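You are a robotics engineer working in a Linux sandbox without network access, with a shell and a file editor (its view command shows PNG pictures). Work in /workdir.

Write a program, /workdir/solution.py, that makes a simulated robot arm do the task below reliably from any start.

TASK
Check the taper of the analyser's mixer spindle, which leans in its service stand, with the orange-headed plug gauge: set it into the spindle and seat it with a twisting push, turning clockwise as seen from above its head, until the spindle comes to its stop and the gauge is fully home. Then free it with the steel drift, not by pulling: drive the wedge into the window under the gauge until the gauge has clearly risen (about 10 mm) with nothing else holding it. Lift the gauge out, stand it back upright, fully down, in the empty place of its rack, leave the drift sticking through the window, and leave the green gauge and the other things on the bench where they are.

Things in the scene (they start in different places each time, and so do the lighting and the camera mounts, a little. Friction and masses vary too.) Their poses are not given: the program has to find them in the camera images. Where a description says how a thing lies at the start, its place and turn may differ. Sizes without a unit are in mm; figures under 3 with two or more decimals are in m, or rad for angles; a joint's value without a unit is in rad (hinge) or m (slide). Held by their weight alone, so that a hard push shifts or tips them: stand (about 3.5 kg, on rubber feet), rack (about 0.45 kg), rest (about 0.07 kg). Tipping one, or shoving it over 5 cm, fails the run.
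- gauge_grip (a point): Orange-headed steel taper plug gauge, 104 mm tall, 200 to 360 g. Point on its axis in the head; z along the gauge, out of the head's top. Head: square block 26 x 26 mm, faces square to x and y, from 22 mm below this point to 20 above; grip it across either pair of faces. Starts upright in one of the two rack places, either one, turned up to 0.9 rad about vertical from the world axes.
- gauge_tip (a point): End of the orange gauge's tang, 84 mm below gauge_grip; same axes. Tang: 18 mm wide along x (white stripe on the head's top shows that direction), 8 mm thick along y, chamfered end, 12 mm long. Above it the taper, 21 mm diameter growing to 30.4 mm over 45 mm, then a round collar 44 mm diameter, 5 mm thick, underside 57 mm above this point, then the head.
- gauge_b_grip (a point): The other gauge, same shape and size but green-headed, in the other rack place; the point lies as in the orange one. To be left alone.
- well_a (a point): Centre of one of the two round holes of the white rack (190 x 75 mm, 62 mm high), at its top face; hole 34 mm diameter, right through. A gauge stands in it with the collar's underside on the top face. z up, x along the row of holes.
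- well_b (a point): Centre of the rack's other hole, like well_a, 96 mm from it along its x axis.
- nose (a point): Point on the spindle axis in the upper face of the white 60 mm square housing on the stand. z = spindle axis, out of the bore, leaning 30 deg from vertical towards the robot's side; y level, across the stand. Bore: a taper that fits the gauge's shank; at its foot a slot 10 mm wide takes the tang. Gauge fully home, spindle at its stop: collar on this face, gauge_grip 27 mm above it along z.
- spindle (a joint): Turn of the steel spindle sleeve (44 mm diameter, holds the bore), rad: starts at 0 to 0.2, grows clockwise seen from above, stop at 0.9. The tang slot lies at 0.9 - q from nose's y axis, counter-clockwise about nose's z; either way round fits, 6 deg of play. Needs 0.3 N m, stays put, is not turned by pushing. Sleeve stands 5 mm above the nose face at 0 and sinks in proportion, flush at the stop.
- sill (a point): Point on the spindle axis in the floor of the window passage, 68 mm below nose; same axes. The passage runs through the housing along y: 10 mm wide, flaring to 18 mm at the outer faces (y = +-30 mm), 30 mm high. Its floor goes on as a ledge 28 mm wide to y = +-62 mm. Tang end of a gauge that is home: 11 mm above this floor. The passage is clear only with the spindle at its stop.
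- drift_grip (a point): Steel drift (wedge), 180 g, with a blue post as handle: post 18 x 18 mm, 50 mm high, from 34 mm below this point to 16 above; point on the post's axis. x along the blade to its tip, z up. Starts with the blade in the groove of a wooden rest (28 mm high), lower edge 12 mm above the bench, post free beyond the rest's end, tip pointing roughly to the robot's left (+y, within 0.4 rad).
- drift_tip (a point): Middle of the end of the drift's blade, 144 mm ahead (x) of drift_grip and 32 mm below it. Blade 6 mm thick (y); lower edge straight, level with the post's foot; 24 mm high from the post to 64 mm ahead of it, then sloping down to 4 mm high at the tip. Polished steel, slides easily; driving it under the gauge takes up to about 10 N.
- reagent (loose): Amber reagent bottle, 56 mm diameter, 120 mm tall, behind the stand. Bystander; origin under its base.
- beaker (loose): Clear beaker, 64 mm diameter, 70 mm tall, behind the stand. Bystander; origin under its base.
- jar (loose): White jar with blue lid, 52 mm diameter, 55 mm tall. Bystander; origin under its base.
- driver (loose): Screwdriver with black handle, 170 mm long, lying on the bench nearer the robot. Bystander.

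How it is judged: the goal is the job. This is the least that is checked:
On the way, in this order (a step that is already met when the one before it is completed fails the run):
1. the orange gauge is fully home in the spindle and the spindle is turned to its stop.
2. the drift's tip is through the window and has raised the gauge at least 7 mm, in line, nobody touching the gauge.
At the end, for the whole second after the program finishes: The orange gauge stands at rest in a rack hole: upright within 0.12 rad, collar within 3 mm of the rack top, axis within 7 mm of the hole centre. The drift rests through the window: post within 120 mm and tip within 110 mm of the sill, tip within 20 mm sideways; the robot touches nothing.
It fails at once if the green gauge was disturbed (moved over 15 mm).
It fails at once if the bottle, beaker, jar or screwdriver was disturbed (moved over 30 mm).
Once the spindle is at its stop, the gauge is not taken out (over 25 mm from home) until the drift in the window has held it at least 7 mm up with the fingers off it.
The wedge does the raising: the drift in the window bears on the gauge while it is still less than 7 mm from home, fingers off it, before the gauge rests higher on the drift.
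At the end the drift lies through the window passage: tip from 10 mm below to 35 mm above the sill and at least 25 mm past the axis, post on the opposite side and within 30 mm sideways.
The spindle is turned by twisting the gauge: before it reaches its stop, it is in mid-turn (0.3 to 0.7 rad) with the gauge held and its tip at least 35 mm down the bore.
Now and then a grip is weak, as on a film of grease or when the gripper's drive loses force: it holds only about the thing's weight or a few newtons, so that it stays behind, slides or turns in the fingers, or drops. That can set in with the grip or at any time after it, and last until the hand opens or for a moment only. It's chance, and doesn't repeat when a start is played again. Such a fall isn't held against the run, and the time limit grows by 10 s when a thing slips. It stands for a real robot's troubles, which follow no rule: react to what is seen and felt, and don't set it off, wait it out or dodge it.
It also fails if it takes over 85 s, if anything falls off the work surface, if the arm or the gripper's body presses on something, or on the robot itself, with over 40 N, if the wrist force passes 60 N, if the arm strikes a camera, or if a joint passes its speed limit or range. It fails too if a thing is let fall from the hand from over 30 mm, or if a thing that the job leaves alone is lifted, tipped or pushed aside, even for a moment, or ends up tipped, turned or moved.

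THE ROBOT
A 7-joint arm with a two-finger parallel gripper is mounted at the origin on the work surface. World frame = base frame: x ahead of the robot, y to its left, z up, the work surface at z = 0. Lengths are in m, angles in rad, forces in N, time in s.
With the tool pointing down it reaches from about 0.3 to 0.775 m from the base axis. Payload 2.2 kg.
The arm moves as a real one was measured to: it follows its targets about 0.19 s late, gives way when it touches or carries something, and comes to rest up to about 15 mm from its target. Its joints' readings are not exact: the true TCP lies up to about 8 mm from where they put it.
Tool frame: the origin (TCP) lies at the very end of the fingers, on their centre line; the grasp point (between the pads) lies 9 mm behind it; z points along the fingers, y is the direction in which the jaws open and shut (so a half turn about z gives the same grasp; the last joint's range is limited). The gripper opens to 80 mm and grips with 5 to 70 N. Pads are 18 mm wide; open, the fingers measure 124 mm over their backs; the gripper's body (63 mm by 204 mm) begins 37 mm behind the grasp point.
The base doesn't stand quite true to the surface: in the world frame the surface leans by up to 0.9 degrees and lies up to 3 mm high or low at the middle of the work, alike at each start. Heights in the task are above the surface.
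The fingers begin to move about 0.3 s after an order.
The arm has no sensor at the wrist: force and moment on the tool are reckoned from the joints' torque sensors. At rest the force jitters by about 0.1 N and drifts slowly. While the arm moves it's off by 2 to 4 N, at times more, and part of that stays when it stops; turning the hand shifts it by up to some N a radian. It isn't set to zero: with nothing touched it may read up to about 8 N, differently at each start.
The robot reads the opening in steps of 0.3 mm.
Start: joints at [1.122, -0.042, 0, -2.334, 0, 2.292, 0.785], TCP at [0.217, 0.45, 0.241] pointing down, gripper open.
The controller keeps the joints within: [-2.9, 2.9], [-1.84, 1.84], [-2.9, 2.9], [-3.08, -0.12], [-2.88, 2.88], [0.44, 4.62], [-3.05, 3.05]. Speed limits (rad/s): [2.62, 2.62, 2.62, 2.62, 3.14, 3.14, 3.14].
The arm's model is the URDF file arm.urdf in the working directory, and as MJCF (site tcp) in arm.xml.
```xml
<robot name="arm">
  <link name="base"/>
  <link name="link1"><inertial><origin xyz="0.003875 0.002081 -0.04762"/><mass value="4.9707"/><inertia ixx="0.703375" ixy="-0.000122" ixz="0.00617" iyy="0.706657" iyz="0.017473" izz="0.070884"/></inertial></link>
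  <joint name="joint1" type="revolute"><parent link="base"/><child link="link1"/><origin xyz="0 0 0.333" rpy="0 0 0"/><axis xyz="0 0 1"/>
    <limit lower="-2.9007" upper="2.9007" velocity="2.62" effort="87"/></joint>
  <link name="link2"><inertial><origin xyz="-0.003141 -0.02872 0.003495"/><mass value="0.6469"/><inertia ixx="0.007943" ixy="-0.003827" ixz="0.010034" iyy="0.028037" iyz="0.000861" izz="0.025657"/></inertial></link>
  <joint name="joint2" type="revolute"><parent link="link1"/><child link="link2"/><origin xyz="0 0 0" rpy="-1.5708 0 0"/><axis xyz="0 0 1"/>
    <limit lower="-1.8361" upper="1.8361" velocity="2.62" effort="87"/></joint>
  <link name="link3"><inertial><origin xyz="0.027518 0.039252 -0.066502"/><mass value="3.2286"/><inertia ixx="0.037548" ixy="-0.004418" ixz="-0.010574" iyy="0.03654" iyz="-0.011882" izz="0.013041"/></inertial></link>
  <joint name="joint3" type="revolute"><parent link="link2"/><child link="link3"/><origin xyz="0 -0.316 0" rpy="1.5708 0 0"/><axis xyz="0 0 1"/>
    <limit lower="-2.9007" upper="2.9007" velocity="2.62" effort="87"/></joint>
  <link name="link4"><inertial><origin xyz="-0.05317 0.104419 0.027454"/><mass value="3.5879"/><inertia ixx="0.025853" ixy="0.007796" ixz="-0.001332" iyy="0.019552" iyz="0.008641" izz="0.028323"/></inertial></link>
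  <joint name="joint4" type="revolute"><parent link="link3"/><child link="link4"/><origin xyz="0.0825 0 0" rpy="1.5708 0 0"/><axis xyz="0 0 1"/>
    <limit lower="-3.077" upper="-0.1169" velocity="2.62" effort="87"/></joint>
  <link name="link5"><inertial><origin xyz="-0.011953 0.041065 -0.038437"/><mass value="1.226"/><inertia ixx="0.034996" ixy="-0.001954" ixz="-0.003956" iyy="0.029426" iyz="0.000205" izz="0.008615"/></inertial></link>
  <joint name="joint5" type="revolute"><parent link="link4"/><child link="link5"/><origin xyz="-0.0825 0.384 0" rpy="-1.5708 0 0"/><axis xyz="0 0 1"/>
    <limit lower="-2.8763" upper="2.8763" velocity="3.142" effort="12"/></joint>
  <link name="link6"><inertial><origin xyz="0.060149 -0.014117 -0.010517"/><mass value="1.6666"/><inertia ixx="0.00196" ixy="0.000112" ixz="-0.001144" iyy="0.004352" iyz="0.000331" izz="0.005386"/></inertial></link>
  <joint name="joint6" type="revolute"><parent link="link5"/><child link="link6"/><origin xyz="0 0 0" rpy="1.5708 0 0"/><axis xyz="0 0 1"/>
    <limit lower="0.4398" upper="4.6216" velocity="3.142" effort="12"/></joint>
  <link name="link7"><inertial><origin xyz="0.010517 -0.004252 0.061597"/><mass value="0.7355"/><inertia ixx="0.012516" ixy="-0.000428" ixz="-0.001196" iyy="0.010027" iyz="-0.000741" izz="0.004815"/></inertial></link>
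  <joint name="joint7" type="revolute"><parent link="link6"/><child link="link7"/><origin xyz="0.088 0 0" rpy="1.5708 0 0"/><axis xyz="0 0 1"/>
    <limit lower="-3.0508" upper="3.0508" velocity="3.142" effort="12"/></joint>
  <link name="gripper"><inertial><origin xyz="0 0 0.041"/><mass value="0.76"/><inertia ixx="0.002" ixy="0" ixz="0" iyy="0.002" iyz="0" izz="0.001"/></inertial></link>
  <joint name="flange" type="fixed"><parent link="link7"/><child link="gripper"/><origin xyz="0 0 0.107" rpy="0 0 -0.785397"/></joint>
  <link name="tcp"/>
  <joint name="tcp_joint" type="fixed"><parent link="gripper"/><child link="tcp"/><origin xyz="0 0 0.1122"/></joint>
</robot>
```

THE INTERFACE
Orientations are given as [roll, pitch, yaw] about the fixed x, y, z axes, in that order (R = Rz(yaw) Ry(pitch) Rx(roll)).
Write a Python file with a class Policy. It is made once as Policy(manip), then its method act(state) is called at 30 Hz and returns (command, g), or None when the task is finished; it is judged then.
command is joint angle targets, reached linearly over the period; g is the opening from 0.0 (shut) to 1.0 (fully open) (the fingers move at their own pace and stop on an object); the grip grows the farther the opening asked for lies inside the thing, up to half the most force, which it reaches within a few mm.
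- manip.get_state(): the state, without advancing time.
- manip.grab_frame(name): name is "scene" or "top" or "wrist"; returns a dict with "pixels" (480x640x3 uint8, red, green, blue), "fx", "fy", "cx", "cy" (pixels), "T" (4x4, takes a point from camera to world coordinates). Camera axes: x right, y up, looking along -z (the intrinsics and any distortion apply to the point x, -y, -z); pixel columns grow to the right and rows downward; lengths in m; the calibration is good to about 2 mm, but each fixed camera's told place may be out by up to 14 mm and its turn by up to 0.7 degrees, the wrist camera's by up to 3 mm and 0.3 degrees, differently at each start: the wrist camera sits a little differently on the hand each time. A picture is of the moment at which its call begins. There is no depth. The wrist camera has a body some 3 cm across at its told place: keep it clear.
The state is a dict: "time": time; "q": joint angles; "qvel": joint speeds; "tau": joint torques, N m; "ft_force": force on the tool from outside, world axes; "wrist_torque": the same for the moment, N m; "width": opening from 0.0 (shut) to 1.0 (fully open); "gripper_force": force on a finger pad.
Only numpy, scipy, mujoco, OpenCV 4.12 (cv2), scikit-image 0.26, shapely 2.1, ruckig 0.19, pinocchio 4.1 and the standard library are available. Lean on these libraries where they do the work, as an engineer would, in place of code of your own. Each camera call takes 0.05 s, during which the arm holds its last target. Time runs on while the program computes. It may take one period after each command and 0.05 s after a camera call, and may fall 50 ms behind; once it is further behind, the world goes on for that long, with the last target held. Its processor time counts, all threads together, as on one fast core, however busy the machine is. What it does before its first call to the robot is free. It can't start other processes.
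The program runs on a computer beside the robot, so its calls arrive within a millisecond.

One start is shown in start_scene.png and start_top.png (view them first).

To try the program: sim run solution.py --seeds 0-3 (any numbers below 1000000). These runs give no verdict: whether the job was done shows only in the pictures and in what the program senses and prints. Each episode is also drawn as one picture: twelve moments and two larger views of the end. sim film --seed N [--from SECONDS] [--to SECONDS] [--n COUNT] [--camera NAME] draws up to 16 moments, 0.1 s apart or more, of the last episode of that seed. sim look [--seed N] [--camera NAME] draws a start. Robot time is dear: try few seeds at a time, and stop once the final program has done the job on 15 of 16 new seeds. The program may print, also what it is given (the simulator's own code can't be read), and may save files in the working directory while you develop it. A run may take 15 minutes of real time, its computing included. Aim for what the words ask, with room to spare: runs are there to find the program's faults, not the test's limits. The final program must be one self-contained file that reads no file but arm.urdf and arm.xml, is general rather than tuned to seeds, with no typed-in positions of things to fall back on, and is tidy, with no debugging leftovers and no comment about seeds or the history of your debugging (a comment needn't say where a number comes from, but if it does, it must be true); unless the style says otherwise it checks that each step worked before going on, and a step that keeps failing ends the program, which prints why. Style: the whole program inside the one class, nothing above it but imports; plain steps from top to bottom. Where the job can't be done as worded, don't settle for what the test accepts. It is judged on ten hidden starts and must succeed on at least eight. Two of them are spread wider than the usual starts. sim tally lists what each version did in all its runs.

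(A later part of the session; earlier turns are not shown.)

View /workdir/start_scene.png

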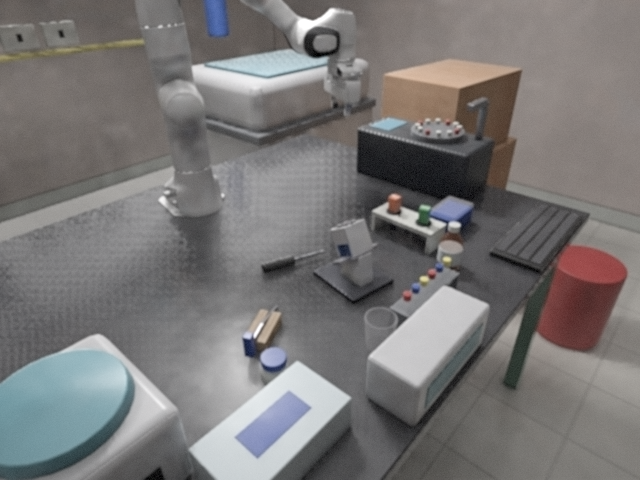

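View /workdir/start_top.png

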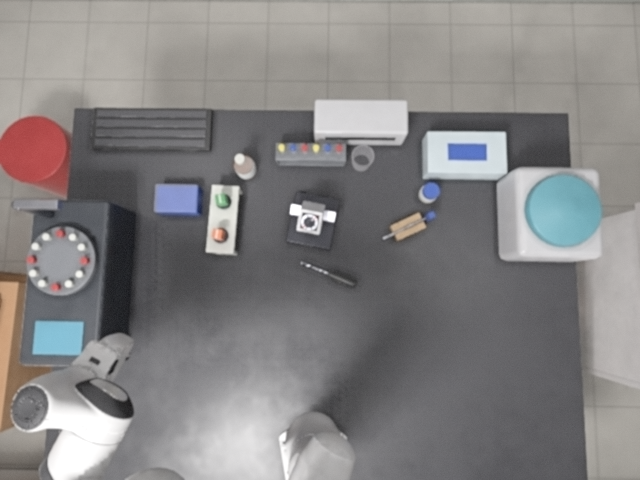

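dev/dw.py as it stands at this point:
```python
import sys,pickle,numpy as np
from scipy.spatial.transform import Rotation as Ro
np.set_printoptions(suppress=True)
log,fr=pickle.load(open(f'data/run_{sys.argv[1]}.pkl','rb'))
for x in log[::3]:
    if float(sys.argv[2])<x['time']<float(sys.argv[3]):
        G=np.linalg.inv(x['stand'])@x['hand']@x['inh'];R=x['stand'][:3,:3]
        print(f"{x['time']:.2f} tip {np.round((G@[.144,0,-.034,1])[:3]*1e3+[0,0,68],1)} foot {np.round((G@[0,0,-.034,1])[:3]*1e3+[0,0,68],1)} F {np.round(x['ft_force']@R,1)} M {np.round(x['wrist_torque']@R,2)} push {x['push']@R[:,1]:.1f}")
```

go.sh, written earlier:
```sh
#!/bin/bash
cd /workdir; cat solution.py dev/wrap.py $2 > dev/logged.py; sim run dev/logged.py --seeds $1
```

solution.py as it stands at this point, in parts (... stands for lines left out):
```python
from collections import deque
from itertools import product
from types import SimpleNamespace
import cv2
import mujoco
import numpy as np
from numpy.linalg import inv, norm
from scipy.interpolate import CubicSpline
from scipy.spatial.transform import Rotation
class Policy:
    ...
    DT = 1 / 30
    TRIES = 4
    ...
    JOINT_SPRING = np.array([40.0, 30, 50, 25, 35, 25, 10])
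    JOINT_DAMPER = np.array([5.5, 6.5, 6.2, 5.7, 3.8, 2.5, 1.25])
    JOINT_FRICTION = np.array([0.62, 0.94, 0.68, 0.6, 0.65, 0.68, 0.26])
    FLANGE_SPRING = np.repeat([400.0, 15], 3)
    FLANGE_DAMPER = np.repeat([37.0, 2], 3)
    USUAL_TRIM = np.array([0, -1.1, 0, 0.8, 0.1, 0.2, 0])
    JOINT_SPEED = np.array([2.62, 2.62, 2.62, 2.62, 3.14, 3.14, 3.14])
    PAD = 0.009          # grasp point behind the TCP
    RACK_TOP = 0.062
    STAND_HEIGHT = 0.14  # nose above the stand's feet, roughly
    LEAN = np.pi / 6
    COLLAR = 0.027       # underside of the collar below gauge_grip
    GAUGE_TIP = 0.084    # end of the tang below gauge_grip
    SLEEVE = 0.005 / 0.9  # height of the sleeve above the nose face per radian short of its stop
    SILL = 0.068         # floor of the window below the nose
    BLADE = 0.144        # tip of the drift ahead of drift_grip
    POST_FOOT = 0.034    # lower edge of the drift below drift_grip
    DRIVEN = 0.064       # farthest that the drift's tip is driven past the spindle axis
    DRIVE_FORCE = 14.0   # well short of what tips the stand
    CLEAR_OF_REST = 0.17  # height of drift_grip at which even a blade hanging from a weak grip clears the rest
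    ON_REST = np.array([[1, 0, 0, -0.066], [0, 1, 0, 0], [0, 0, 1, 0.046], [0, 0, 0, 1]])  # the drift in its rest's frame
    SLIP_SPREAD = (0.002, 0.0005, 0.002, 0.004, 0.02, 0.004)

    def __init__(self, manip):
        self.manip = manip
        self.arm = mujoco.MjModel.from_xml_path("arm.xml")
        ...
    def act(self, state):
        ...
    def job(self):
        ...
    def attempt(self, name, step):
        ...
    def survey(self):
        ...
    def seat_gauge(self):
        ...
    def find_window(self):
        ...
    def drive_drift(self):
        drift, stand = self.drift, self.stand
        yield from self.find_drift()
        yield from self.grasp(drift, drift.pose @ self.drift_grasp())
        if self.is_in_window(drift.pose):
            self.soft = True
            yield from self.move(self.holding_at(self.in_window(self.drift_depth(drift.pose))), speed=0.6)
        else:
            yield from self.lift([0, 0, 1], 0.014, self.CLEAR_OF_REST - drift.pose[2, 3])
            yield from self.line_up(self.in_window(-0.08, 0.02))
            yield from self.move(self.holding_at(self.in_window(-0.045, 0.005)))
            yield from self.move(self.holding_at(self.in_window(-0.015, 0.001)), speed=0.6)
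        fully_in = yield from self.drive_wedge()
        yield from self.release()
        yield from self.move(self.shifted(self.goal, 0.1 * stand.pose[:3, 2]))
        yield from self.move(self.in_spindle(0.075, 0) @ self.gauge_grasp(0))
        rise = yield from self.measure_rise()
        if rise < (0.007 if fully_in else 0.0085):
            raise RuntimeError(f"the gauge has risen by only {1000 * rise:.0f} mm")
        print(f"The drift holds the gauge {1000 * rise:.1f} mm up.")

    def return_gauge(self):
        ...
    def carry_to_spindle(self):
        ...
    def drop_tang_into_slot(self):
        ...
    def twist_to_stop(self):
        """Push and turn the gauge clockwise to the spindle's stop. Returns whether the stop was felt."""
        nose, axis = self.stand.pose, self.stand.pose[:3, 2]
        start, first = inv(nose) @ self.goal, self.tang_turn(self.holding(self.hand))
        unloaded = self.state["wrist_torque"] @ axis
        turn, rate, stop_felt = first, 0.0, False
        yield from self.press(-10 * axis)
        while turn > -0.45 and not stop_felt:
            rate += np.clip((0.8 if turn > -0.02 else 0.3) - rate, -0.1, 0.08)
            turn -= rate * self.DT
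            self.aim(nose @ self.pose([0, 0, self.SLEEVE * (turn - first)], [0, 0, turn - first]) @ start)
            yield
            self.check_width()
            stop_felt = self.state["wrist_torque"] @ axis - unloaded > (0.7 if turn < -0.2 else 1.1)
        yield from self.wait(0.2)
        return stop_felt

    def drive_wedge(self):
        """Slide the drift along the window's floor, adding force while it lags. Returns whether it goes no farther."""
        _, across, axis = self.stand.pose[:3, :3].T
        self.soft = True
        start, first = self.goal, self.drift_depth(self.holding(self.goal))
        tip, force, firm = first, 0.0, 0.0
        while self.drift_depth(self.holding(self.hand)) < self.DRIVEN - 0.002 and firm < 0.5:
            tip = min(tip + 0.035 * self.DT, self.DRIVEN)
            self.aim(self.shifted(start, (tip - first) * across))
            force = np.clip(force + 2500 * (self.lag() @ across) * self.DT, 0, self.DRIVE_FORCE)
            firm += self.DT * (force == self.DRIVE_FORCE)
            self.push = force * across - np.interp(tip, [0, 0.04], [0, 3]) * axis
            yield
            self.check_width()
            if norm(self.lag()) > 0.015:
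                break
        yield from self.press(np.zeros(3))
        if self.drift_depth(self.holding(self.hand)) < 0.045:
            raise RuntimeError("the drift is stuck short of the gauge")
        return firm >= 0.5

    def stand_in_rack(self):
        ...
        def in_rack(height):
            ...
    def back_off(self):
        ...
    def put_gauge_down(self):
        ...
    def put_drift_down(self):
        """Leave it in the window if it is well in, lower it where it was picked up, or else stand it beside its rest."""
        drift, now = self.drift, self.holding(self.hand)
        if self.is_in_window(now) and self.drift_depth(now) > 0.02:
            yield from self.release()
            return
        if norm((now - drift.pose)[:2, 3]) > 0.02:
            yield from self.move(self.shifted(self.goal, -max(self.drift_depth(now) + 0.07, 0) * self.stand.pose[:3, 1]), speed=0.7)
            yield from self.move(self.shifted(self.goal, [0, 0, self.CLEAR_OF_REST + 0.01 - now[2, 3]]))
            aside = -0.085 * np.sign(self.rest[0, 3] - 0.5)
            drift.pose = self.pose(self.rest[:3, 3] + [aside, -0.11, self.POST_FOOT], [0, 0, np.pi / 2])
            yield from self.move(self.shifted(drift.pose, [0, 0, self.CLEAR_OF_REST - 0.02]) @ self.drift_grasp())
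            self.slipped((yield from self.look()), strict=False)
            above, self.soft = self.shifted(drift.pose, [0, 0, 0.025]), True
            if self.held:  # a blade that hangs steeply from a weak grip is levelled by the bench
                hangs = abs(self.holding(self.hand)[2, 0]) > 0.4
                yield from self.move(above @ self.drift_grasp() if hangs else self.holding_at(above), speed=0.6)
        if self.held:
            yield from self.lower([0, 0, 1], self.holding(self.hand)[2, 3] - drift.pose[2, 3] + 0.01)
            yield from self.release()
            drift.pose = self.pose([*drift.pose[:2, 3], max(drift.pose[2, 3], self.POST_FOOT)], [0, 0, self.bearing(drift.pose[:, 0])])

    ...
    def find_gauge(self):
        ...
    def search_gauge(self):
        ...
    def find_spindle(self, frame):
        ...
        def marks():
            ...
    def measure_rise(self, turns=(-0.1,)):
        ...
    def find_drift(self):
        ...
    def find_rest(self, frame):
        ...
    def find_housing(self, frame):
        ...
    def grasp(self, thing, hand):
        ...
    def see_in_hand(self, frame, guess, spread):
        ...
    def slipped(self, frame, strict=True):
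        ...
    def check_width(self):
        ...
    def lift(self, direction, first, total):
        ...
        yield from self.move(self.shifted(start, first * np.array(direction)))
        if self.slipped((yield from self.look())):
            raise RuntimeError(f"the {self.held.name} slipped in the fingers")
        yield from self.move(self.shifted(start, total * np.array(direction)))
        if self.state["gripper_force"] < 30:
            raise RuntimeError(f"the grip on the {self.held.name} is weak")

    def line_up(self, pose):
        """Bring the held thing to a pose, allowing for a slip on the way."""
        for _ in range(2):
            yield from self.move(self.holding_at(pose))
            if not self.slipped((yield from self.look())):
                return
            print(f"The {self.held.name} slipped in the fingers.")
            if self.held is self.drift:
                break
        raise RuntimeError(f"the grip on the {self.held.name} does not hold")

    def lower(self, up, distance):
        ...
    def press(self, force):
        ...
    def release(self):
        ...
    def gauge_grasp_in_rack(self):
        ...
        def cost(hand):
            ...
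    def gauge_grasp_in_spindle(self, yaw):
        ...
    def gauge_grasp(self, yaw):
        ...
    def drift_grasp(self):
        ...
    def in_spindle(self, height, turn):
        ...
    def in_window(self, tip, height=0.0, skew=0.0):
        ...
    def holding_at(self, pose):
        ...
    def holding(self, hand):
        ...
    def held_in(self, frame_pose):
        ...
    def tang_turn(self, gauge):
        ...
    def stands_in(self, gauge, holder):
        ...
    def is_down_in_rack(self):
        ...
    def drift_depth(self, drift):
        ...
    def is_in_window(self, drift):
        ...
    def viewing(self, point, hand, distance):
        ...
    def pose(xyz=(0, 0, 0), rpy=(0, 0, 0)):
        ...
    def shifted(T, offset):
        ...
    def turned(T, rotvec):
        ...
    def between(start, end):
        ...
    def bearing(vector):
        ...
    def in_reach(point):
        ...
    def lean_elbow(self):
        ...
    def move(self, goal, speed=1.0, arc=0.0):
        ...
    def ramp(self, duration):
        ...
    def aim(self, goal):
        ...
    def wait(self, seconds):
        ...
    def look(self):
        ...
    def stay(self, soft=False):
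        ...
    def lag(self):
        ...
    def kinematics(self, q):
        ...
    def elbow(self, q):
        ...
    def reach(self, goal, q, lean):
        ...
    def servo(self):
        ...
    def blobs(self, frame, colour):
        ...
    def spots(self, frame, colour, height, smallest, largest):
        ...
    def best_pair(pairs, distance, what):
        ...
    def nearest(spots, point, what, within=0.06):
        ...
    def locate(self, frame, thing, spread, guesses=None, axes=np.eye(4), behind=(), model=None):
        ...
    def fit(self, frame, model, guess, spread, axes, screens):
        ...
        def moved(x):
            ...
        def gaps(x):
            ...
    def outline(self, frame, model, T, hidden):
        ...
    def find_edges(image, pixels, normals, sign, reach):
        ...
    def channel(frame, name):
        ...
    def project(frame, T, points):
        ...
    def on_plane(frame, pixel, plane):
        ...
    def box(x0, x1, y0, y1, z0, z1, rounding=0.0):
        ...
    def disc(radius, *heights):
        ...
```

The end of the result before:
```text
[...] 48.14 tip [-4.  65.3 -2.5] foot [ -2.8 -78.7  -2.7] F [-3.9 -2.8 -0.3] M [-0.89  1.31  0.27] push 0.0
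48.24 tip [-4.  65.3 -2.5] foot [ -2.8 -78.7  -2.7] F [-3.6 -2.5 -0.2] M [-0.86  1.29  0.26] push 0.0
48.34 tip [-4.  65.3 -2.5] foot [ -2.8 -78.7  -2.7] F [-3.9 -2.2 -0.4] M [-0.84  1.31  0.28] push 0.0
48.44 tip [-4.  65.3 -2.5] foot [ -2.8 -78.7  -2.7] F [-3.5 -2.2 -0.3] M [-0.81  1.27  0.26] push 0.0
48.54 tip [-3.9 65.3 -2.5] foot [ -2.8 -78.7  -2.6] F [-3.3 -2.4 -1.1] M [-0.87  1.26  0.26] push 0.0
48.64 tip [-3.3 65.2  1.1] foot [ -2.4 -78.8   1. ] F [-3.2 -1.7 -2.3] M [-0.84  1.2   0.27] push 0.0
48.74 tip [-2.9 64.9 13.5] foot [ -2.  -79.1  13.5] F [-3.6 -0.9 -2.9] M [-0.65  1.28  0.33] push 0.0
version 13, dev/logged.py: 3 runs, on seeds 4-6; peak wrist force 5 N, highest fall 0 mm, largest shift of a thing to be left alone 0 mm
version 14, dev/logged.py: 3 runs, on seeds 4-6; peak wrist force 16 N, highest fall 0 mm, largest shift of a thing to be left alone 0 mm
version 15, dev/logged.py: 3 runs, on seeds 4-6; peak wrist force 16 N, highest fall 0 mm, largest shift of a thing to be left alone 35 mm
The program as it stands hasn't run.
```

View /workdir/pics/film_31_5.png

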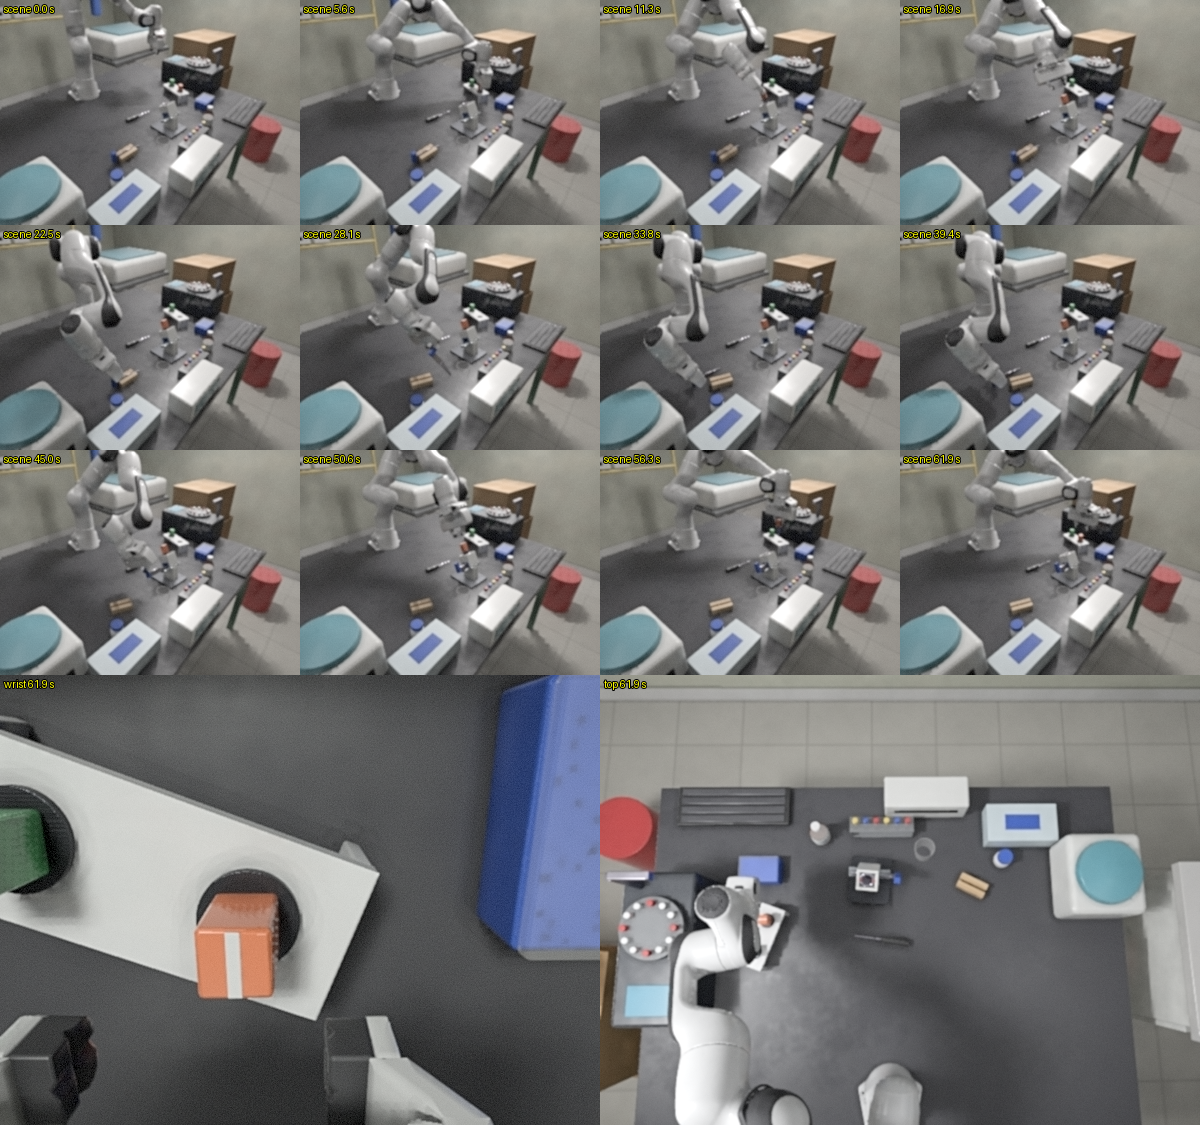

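```bash
cd /workdir && sim film --seed 5 --from 26.2 --to 28.0 --n 12 --camera scene; python3 - <<'EOF'
import pickle,numpy as np
np.set_printoptions(suppress=True,precision=3)
for tag,a,b in(('e6f7',25,28.2),):
    log,fr=pickle.load(open(f'data/run_{tag}.pkl','rb'))
    for x in log[::4]:
        if a<x['time']<b: print(round(x['time'],2),(x['hand']@x['inh'])[:3,3],x['ft_force'])
EOF
```

```text
picture: /workdir/pics/part_4_5.png
25.08 [ 0.606 -0.308  0.063] [ 0.736 -5.046 -3.319]
25.27 [ 0.606 -0.308  0.063] [ 0.404 -4.955 -3.192]
25.4 [ 0.607 -0.308  0.069] [-0.031 -4.681 -4.971]
25.53 [ 0.607 -0.309  0.09 ] [-0.44  -4.513 -3.717]
25.67 [ 0.607 -0.309  0.122] [ 0.374 -4.498 -2.152]
25.8 [ 0.606 -0.308  0.151] [-0.505 -5.196 -2.168]
25.93 [ 0.606 -0.308  0.166] [-0.159 -4.168 -1.374]
26.07 [ 0.606 -0.308  0.169] [ 0.327 -4.583 -3.476]
26.2 [ 0.606 -0.308  0.169] [ 0.63  -4.54  -3.238]
26.33 [ 0.606 -0.306  0.169] [ 1.006 -5.633 -2.809]
26.47 [ 0.606 -0.299  0.168] [ 0.354 -5.266 -2.69 ]
26.6 [ 0.605 -0.287  0.165] [-0.026 -5.227 -1.627]
26.73 [ 0.605 -0.271  0.16 ] [-0.906 -5.265 -0.931]
26.87 [ 0.604 -0.251  0.155] [-0.335 -3.893 -2.382]
27.0 [ 0.601 -0.232  0.151] [-0.734 -5.385 -2.529]
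27.13 [ 0.599 -0.214  0.146] [-0.075 -5.277 -1.721]
27.27 [ 0.598 -0.198  0.143] [-2.763 -5.224 -2.237]
27.4 [ 0.598 -0.183  0.14 ] [-2.302 -4.656 -2.951]
27.53 [ 0.597 -0.173  0.138] [-1.664 -4.155 -3.094]
27.67 [ 0.597 -0.168  0.138] [-1.975 -4.888 -2.931]
27.8 [ 0.597 -0.166  0.138] [-1.385 -4.93  -3.14 ]
27.93 [ 0.601 -0.17   0.129] [-1.657 -5.023 -3.401]
```

View /workdir/pics/part_4_5.png

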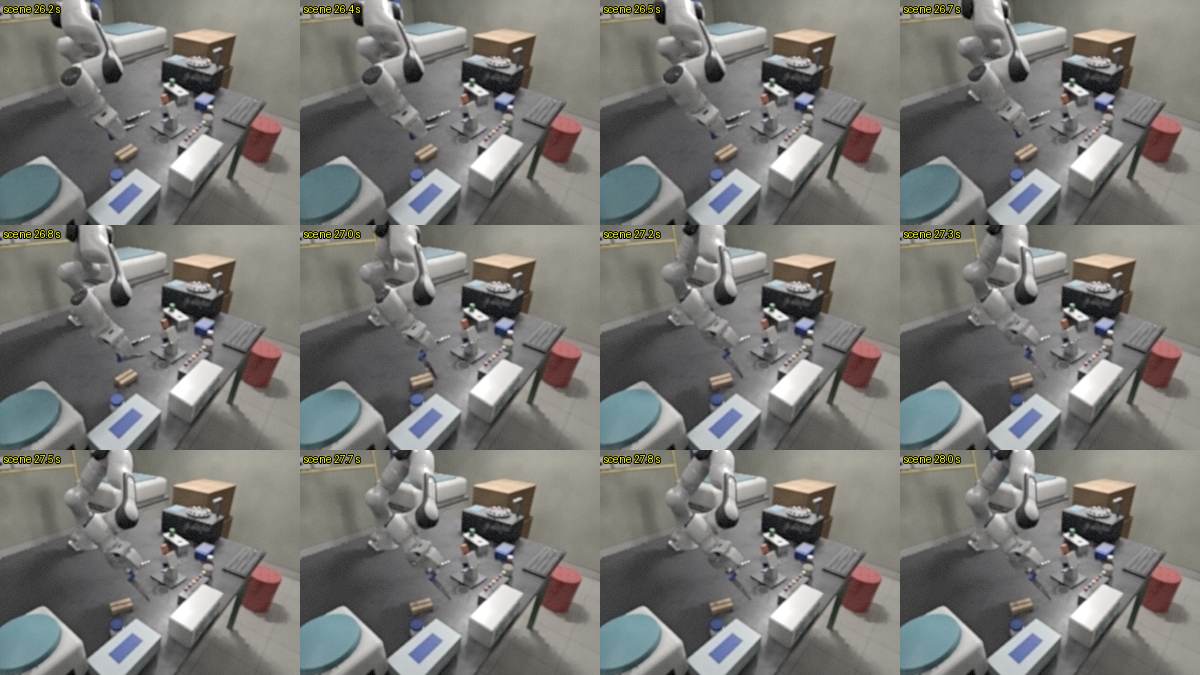

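```bash
cd /workdir && python3 - <<'EOF'
s=open('solution.py').read()
def rep(a,b,n=1):
    global s
    assert s.count(a)==n,(a,s.count(a))
    s=s.replace(a,b)
rep('CLEAR_OF_REST = 0.17 ','CLEAR_OF_REST = 0.19 ')
rep('self.line_up(self.in_window(-0.08, 0.02))','self.line_up(self.in_window(-0.08, 0.02), arc=0.03)')
rep('def line_up(self, pose):','def line_up(self, pose, arc=0.0):')
rep('''            yield from self.move(self.holding_at(pose))
''','''            yield from self.move(self.holding_at(pose), arc=arc)
''')
rep('self.CLEAR_OF_REST + 0.01 - now[2, 3]','self.CLEAR_OF_REST - now[2, 3]')
rep('self.CLEAR_OF_REST - 0.02]','self.CLEAR_OF_REST - self.POST_FOOT]')
rep('''    DRIVE_FORCE = 14.0   # well short of what tips the stand
''','''    DRIVE_FORCE = 13.0   # most force on the drift
''')
a=s.index('        tip, force, firm = first, 0.0, 0.0'); b=s.index('            self.push = force * across')
s=s[:a]+'''        tip, depth, force, limit, firm = first, first, 0.0, 8.0, 0.0
        while depth < self.DRIVEN - 0.002 and firm < 0.5:
            if depth < 0.045:  # beyond this the blade can come to a firm stop, and more force would shove the stand
                limit = min(force + 8, self.DRIVE_FORCE)
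            tip = min(tip + 0.035 * self.DT, self.DRIVEN)
            self.aim(self.shifted(start, (tip - first) * across))
            force = np.clip(force + 2500 * (self.lag() @ across) * self.DT, 0, limit)
            firm += self.DT * (force == limit)
'''+s[b:]
rep('''            self.check_width()
            if norm(self.lag()) > 0.015:
                break
''','''            self.check_width()
            depth = self.drift_depth(self.holding(self.hand))
            firm += 0.5 * (norm(self.lag()) > 0.015)
''')
rep('''        if self.drift_depth(self.holding(self.hand)) < 0.045:
''','''        if depth < 0.04:
''')
open('solution.py','w').write(s)
EOF
sed -n '/def drive_wedge/,/def stand_in_rack/p' solution.py
```

```text
    def drive_wedge(self):
        """Slide the drift along the window's floor, adding force while it lags. Returns whether it goes no farther."""
        _, across, axis = self.stand.pose[:3, :3].T
        self.soft = True
        start, first = self.goal, self.drift_depth(self.holding(self.goal))
        tip, depth, force, limit, firm = first, first, 0.0, 8.0, 0.0
        while depth < self.DRIVEN - 0.002 and firm < 0.5:
            if depth < 0.045:  # beyond this the blade can come to a firm stop, and more force would shove the stand
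                limit = min(force + 8, self.DRIVE_FORCE)
            tip = min(tip + 0.035 * self.DT, self.DRIVEN)
            self.aim(self.shifted(start, (tip - first) * across))
            force = np.clip(force + 2500 * (self.lag() @ across) * self.DT, 0, limit)
            firm += self.DT * (force == limit)
            self.push = force * across - np.interp(tip, [0, 0.04], [0, 3]) * axis
            yield
            self.check_width()
            depth = self.drift_depth(self.holding(self.hand))
            firm += 0.5 * (norm(self.lag()) > 0.015)
        yield from self.press(np.zeros(3))
        if depth < 0.04:
            raise RuntimeError("the drift is stuck short of the gauge")
        return firm >= 0.5

    def stand_in_rack(self):
```

```bash
cd /workdir && python3 - <<'EOF'
s=open('solution.py').read()
def rep(a,b,n=1):
    global s
    assert s.count(a)==n,(a,s.count(a))
    s=s.replace(a,b)
rep('''            firm += 0.5 * (norm(self.lag()) > 0.015)
''','')
rep('''            tip = min(tip + 0.035 * self.DT, self.DRIVEN)
''','''            tip = min(tip + 0.035 * self.DT, depth + 0.012, self.DRIVEN)
''')
open('solution.py','w').write(s)
EOF
dev/go.sh 100-103 2>&1 | cut -c1-170
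```

```text
seed 100: ran (44.57 s, 0.1 s of it while the program computed)
  peaks (forces smoothed over 0.04 s; joint_speed as a share of its limit): {'wrist_N': 13.45, 'joint_speed': 0.62}
  printed:
    2.6 #2 gauge [471.5 286.3  86.3] [  0.3   0.3 167.3] sc 0.96
    3.5 #3 gauge [469.7 287.2  88.2] [  0.3   0.5 167.3] sc 0.84
    5.8 #5   hand gauge px 0.5 sc 0.91 f 35
    8.4 #6   hand gauge px 0.7 sc 0.93 f 35
    8.4 #6 stand [605.1  49.6 142.8] [ -1.6 -30.3  -2.3] sc 0.96
    9.2 #7   hand gauge px 0.8 sc 0.90 f 35
    15.1 #8 stand [605.8  51.9 142.2] [ -1.6 -30.2  -2.3] sc 0.88
    15.1 #8 gauge [591.9  53.4 164.3] [-30.3  -2.   80.6] sc 0.89
       RISE [-0.8  0.1 -0.8] [-0.2 -0.1 -7.1]
    18.0 #9 stand [605.6  46.4 140.7] [ -1.7 -30.1  -2.2] sc 0.96
    20.5 #10 drift [ 353.7 -402.5   51.8] [-0.1  0.4 73.5] sc 0.94
    21.4 #11 drift [ 353.7 -401.7   51.7] [-0.2  0.6 73.6] sc 0.89
    23.6 #13   hand drift px 1.5 sc 0.90 f 35
    26.4 #14   hand drift px 1.0 sc 0.90 f 35
    34.0 #15 stand [606.6  48.2 143.5] [ -1.7 -30.2  -2.2] sc 0.94
    34.0 #15 gauge [586.1  49.9 172.6] [-33.3   0.   85.3] sc 0.86
       RISE [-1.6  0.1  8.5] [ 0.4 -3.1 -2.2]
    The drift holds the gauge 8.5 mm up.
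    34.6 #16 gauge [586.2  49.6 171.9] [-33.3  -0.1  85.8] sc 0.86
    36.9 #18   hand gauge px 1.7 sc 0.92 f 35
    39.0 #19   hand gauge px 1.3 sc 0.88 f 35
    39.0 #19 rack [471.2 286.   63.6] [   0.1    0.  -174.5] sc 0.97
    39.9 #20   hand gauge px 1.3 sc 0.91 f 35
    43.2 #21 gauge [471.7 284.8  87.3] [-1.   0.4 90.6] sc 0.87
    43.2 #21 rack [470.8 287.4  64.3] [   0.1    0.1 -174.5] sc 0.92
    Done: gauge seated, freed with the drift and back in its rack.
    saved e917 weak []
seed 101: ran (44.63 s)
  peaks (forces smoothed over 0.04 s; joint_speed as a share of its limit): {'wrist_N': 14.68, 'joint_speed': 0.62}
  printed:
    2.8 #2 gauge [486.2 345.   87. ] [   0.4    0.3 -175.2] sc 0.99
    3.7 #3 gauge [485.9 345.5  88.2] [   0.4    0.4 -175.5] sc 0.89
    6.0 #5   hand gauge px 0.8 sc 0.88 f 35
    8.7 #6   hand gauge px 0.6 sc 0.94 f 35
    8.7 #6 stand [614.3  22.4 143.4] [ -1.8 -30.    3.4] sc 0.91
    9.5 #7   hand gauge px 1.0 sc 0.96 f 35
    15.2 #8 stand [614.7  24.4 143.3] [ -1.9 -30.    3.5] sc 0.87
    15.2 #8 gauge [601.2  24.3 166. ] [-30.9  -1.   86.8] sc 0.92
       RISE [ 0.1 -0.5 -0.6] [-0.6 -0.8 -6.3]
    17.8 #9 stand [614.7  20.1 141.7] [ -2.  -30.    3.6] sc 0.86
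    20.4 #10 drift [ 541.8 -297.3   49.2] [  0.2   0.1 115.1] sc 0.95
    21.3 #11 drift [ 541.1 -296.1   50.9] [  0.1   0.  114.9] sc 0.84
    23.6 #13   hand drift px 0.5 sc 0.91 f 35
    26.0 #14   hand drift px 2.5 sc 0.79 f 35
    33.6 #15 stand [615.8  22.  144.6] [ -2.  -30.    3.5] sc 0.99
    33.6 #15 gauge [595.7  21.8 173.9] [-31.9  -2.1  87.2] sc 0.88
       RISE [-1.8 -0.1  8.4] [ 0.7 -1.9 -6.5]
    The drift holds the gauge 8.4 mm up.
    34.2 #16 gauge [595.7  21.6 172.9] [-32.   -2.2  87.6] sc 0.87
    36.5 #18   hand gauge px 0.3 sc 0.93 f 35
    38.8 #19   hand gauge px 0.6 sc 0.91 f 35
    38.8 #19 rack [486.1 344.1  63.6] [ -0.    0.1 174.2] sc 0.99
    39.7 #20   hand gauge px 0.4 sc 0.89 f 35
    43.3 #21 gauge [487.7 344.1  87.5] [-1.   0.6 90.7] sc 0.9
    43.3 #21 rack [486.2 345.8  64.2] [  0.    0.1 174.3] sc 0.95
    Done: gauge seated, freed with the drift and back in its rack.
    saved 10a2 weak []
seed 102: ran (45.13 s)
  peaks (forces smoothed over 0.04 s; joint_speed as a share of its limit): {'wrist_N': 15.17, 'joint_speed': 0.62}
  printed:
    2.8 #2 gauge [558.2 243.7  84.6] [  0.5   0.5 174.7] sc 0.92
    3.7 #3 gauge [557.6 244.7  85.6] [  0.5   0.5 174.5] sc 0.87
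    6.0 #5   hand gauge px 0.9 sc 0.82 f 35
    8.5 #6   hand gauge px 1.0 sc 0.89 f 35
    8.5 #6 stand [571.2  43.  140.6] [ -1.3 -30.3  -3.4] sc 0.84
    9.2 #7   hand gauge px 1.0 sc 0.94 f 35
    15.3 #8 stand [572.5  43.  140.1] [ -1.6 -30.3  -3.4] sc 0.78
    15.3 #8 gauge [558.5  44.3 165.3] [-30.9  -1.4  79.8] sc 0.91
       RISE [ 0.8 -0.7  1.9] [-0.6 -0.6 -6.5]
    18.2 #9 stand [569.5  41.8 138.9] [ -1.7 -30.3  -3.3] sc 0.96
    21.0 #10 drift [ 365.5 -403.    49.4] [ 0.4  0.  99.7] sc 0.87
    21.9 #11 drift [ 365.4 -401.9   51. ] [ 0.4 -0.1 99.6] sc 0.82
    24.1 #13   hand drift px 0.4 sc 0.80 f 35
    26.8 #14   hand drift px 3.4 sc 0.82 f 35
    34.3 #15 stand [571.2  42.4 140.5] [ -1.9 -30.3  -3.4] sc 0.9
    34.3 #15 gauge [551.1  44.9 169.6] [-33.1  -0.9  82.5] sc 0.91
       RISE [-1.4  0.3  8.4] [ 0.5 -2.7 -4. ]
    The drift holds the gauge 8.4 mm up.
    35.0 #16 gauge [551.3  44.6 169. ] [-33.1  -1.   83.2] sc 0.91
    37.3 #18   hand gauge px 0.9 sc 0.88 f 35
    39.3 #19   hand gauge px 0.4 sc 0.93 f 35
    39.3 #19 rack [558.1 243.2  60.5] [-0.3 -0.2  3.6] sc 0.96
    40.2 #20   hand gauge px 0.5 sc 0.94 f 35
    43.8 #21 gauge [559.6 243.5  85.9] [-0.7  0.7 90.5] sc 0.88
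    43.8 #21 rack [558.4 244.8  60.8] [-0.5 -0.2  3.5] sc 0.98
    Done: gauge seated, freed with the drift and back in its rack.
    saved b914 weak []
seed 103: ran (42.91 s, 0.11 s of it while the program computed)
  peaks (forces smoothed over 0.04 s; joint_speed as a share of its limit): {'wrist_N': 17.95, 'joint_speed': 0.62}
  printed:
    3.0 #2 gauge [415.6 130.9  88.8] [-0.4 -0.2 21.8] sc 0.94
    4.0 #3 gauge [415.5 132.1  88.9] [-0.5 -0.3 21.1] sc 0.9
    6.3 #5   hand gauge px 0.9 sc 0.88 f 35
    8.6 #6   hand gauge px 2.6 sc 0.90 f 35
    8.6 #6 stand [577.7  10.2 142.5] [ -1.7 -29.8   9.3] sc 0.94
    9.4 #7   hand gauge px 4.0 sc 0.93 f 35
    15.4 #8 stand [577.1  12.3 142. ] [ -1.7 -29.7   9.4] sc 0.86
    15.4 #8 gauge [563.4  11.1 165.2] [-29.4  -1.5  92.9] sc 0.9
       RISE [-0.6  0.1  0. ] [-0.2  0.4 -6.4]
    18.0 #9 stand [578.3   9.7 141.1] [ -2.  -29.6   9.5] sc 0.79
    19.3 #10 drift [ 446.  -187.8   48.3] [-0.2  0.5 67.7] sc 0.92
    20.2 #11 drift [ 445.5 -186.5   47.8] [-0.4  0.6 67.7] sc 0.81
    22.5 #13   hand drift px 0.8 sc 0.74 f 35
    24.8 #14   hand drift px 1.0 sc 0.91 f 35
    32.4 #15 stand [579.6  11.5 144. ] [ -1.9 -29.7   9.2] sc 0.92
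    32.4 #15 gauge [559.9   9.6 173.6] [-31.9  -2.3  92.5] sc 0.86
       RISE [-1.5  0.2  8.5] [ 0.5 -2.1 -7.1]
    The drift holds the gauge 8.5 mm up.
    33.0 #16 gauge [559.7   9.6 173. ] [-32.   -2.4  92.8] sc 0.86
    35.3 #18   hand gauge px 1.1 sc 0.96 f 35
    37.3 #19   hand gauge px 0.8 sc 0.98 f 35
    37.3 #19 rack [414.8 130.4  64.4] [-0.4 -0.2  7.8] sc 0.98
    38.2 #20   hand gauge px 0.8 sc 0.95 f 35
    41.5 #21 gauge [416.4 129.8  88.8] [-0.8  0.5 91.1] sc 0.9
    41.5 #21 rack [415.3 131.9  64.8] [-0.5 -0.2  7.8] sc 0.98
    Done: gauge seated, freed with the drift and back in its rack.
    saved 9390 weak []
seed 100 drawn, picture: /workdir/pics/film_35_100.png
seed 101 drawn, picture: /workdir/pics/film_35_101.png
seed 102 drawn, picture: /workdir/pics/film_35_102.png
seed 103 drawn, picture: /workdir/pics/film_35_103.png
4 run
```

```bash
cd /workdir && python3 - <<'EOF'
import sys,pickle,cv2,numpy as np
sys.path.insert(0,'.')
from solution import Policy
P=Policy(None);ims=[]
for tag,i in (('e917',9),('e917',14),('10a2',9),('10a2',14)):
    log,fr=pickle.load(open(f'data/run_{tag}.pkl','rb'))
    f=fr[i];S=[x for x in log if x['time']>f['t']+.2][0]['stand']
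    c=P.project(f,S,np.array([[0,-.03,-.05]]))[0].astype(int)
    im=(255*(f['pixels'][...,::-1]/255.)**.6).astype(np.uint8)
    K=4;x0,y0=max(c[0]-80,0),max(c[1]-70,0)
    im=cv2.resize(im[y0:y0+140,x0:x0+160],None,fx=K,fy=K,interpolation=cv2.INTER_CUBIC)
    im=cv2.copyMakeBorder(im,0,560-im.shape[0],0,640-im.shape[1],0)
    for y,z,col in((-.03,-.068,(0,255,0)),(-.03,-.038,(0,255,0)),(-.022,-.045,(0,0,255))):
        p=(P.project(f,S,np.array([[-.016,y,z],[-.011,y,z],[.011,y,z],[.016,y,z]]))-[x0,y0])*K
        p=[tuple(map(int,a)) for a in p];cv2.line(im,p[0],p[1],col,1);cv2.line(im,p[2],p[3],col,1)
    ims.append(im)
cv2.imwrite('data/v.png',np.vstack([np.hstack(ims[:2]),np.hstack(ims[2:])]))
EOF
python3 dev/dw.py 10a2 28.8 31.2
```

View /workdir/data/v.png

```text
28.85 tip [-0.6 29.9  0.9] foot [  -0.3 -114.1    0.9] F [-0.4 -7.9 -2.8] M [-0.25  1.22 -0.23] push 2.2
28.95 tip [-0.6 34.3  0.9] foot [  -0.4 -109.7    0.7] F [-0.8 -8.4 -3.1] M [-0.1   1.12 -0.23] push 2.8
29.05 tip [-0.8 39.6  0.9] foot [  -0.4 -104.4    0.3] F [-0.5 -8.1 -2.6] M [-0.08  1.12 -0.23] push 3.1
29.15 tip [-1.  45.2  0.7] foot [ -0.4 -98.8  -0.2] F [-0.8 -8.  -1.8] M [ 0.14  0.99 -0.2 ] push 2.8
29.25 tip [-1.1 50.   0.6] foot [ -0.4 -94.   -0.4] F [-0.5 -8.  -1.8] M [ 0.14  1.06 -0.25] push 2.2
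29.35 tip [-1.1 53.3  0.5] foot [ -0.4 -90.7  -0.4] F [-0.9 -7.4 -2.3] M [-0.05  1.02 -0.1 ] push 1.4
29.45 tip [-1.2 54.3 -0.2] foot [ -0.6 -89.7  -0.4] F [-1.5 -8.8 -2. ] M [-0.23  0.86  0.01] push 1.1
29.55 tip [-1.  54.3 -0.6] foot [ -0.7 -89.7  -0.3] F [-1.2 -9.5 -2.1] M [-0.23  0.9  -0.01] push 1.6
29.65 tip [-1.  54.5 -0.8] foot [ -0.9 -89.5  -0.2] F [ -1.3 -10.2  -2.7] M [-0.63  0.94  0.01] push 2.8
29.75 tip [-1.1 55.3 -1.3] foot [ -1.1 -88.7  -0.3] F [ -1.1 -11.7  -4.2] M [-0.99  0.92 -0.08] push 4.8
29.85 tip [-1.3 55.9 -1.4] foot [ -1.3 -88.1  -0.5] F [ -0.5 -12.4  -4.5] M [-1.08  0.9  -0.17] push 6.8
29.95 tip [-1.9 57.5 -1.7] foot [ -1.7 -86.5  -1.1] F [  0.3 -13.4  -5.4] M [-1.31  0.99 -0.34] push 8.6
30.05 tip [-2.6 59.6 -2.1] foot [ -2.2 -84.4  -1.8] F [  0.9 -15.3  -4.9] M [-1.66  1.05 -0.42] push 9.8
30.15 tip [-2.6 60.  -2.1] foot [ -2.2 -84.   -1.9] F [  0.6 -16.6  -5. ] M [-1.81  1.06 -0.41] push 10.8
30.25 tip [-2.7 60.1 -2.1] foot [ -2.2 -83.9  -1.9] F [  0.4 -17.2  -4.7] M [-1.96  1.06 -0.38] push 11.0
30.35 tip [-2.7 60.2 -2.1] foot [ -2.2 -83.8  -1.9] F [  0.3 -17.7  -4.5] M [-2.08  1.06 -0.35] push 11.0
30.45 tip [-2.7 60.2 -2.1] foot [ -2.2 -83.8  -1.9] F [  0.4 -17.7  -4.7] M [-2.08  1.06 -0.36] push 11.0
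30.55 tip [-2.7 60.2 -2.1] foot [ -2.2 -83.8  -1.9] F [  0.4 -17.7  -4.7] M [-2.08  1.05 -0.35] push 11.0
30.65 tip [-2.7 60.2 -2.1] foot [ -2.2 -83.8  -1.9] F [  0.3 -17.6  -4.7] M [-2.07  1.06 -0.36] push 11.0
30.75 tip [-2.7 60.2 -2.1] foot [ -2.2 -83.8  -1.9] F [  0.3 -17.8  -4.6] M [-2.09  1.05 -0.35] push 9.6
30.85 tip [-2.7 60.2 -2.1] foot [ -2.2 -83.8  -1.9] F [  0.4 -17.8  -4.6] M [-2.08  1.06 -0.35] push 5.5
30.95 tip [-2.6 60.  -2. ] foot [ -2.1 -84.   -1.8] F [ -0.1 -15.4  -6.2] M [-1.74  1.14 -0.32] push 1.4
31.05 tip [-2.5 59.7 -2. ] foot [ -2.1 -84.3  -1.7] F [  0.1 -11.5  -7.6] M [-1.11  1.07 -0.32] push 0.0
31.15 tip [-2.6 59.1 -2.1] foot [ -2.2 -84.9  -1.8] F [ 1.  -7.2 -7.1] M [-0.24  0.99 -0.42] push 0.0
```

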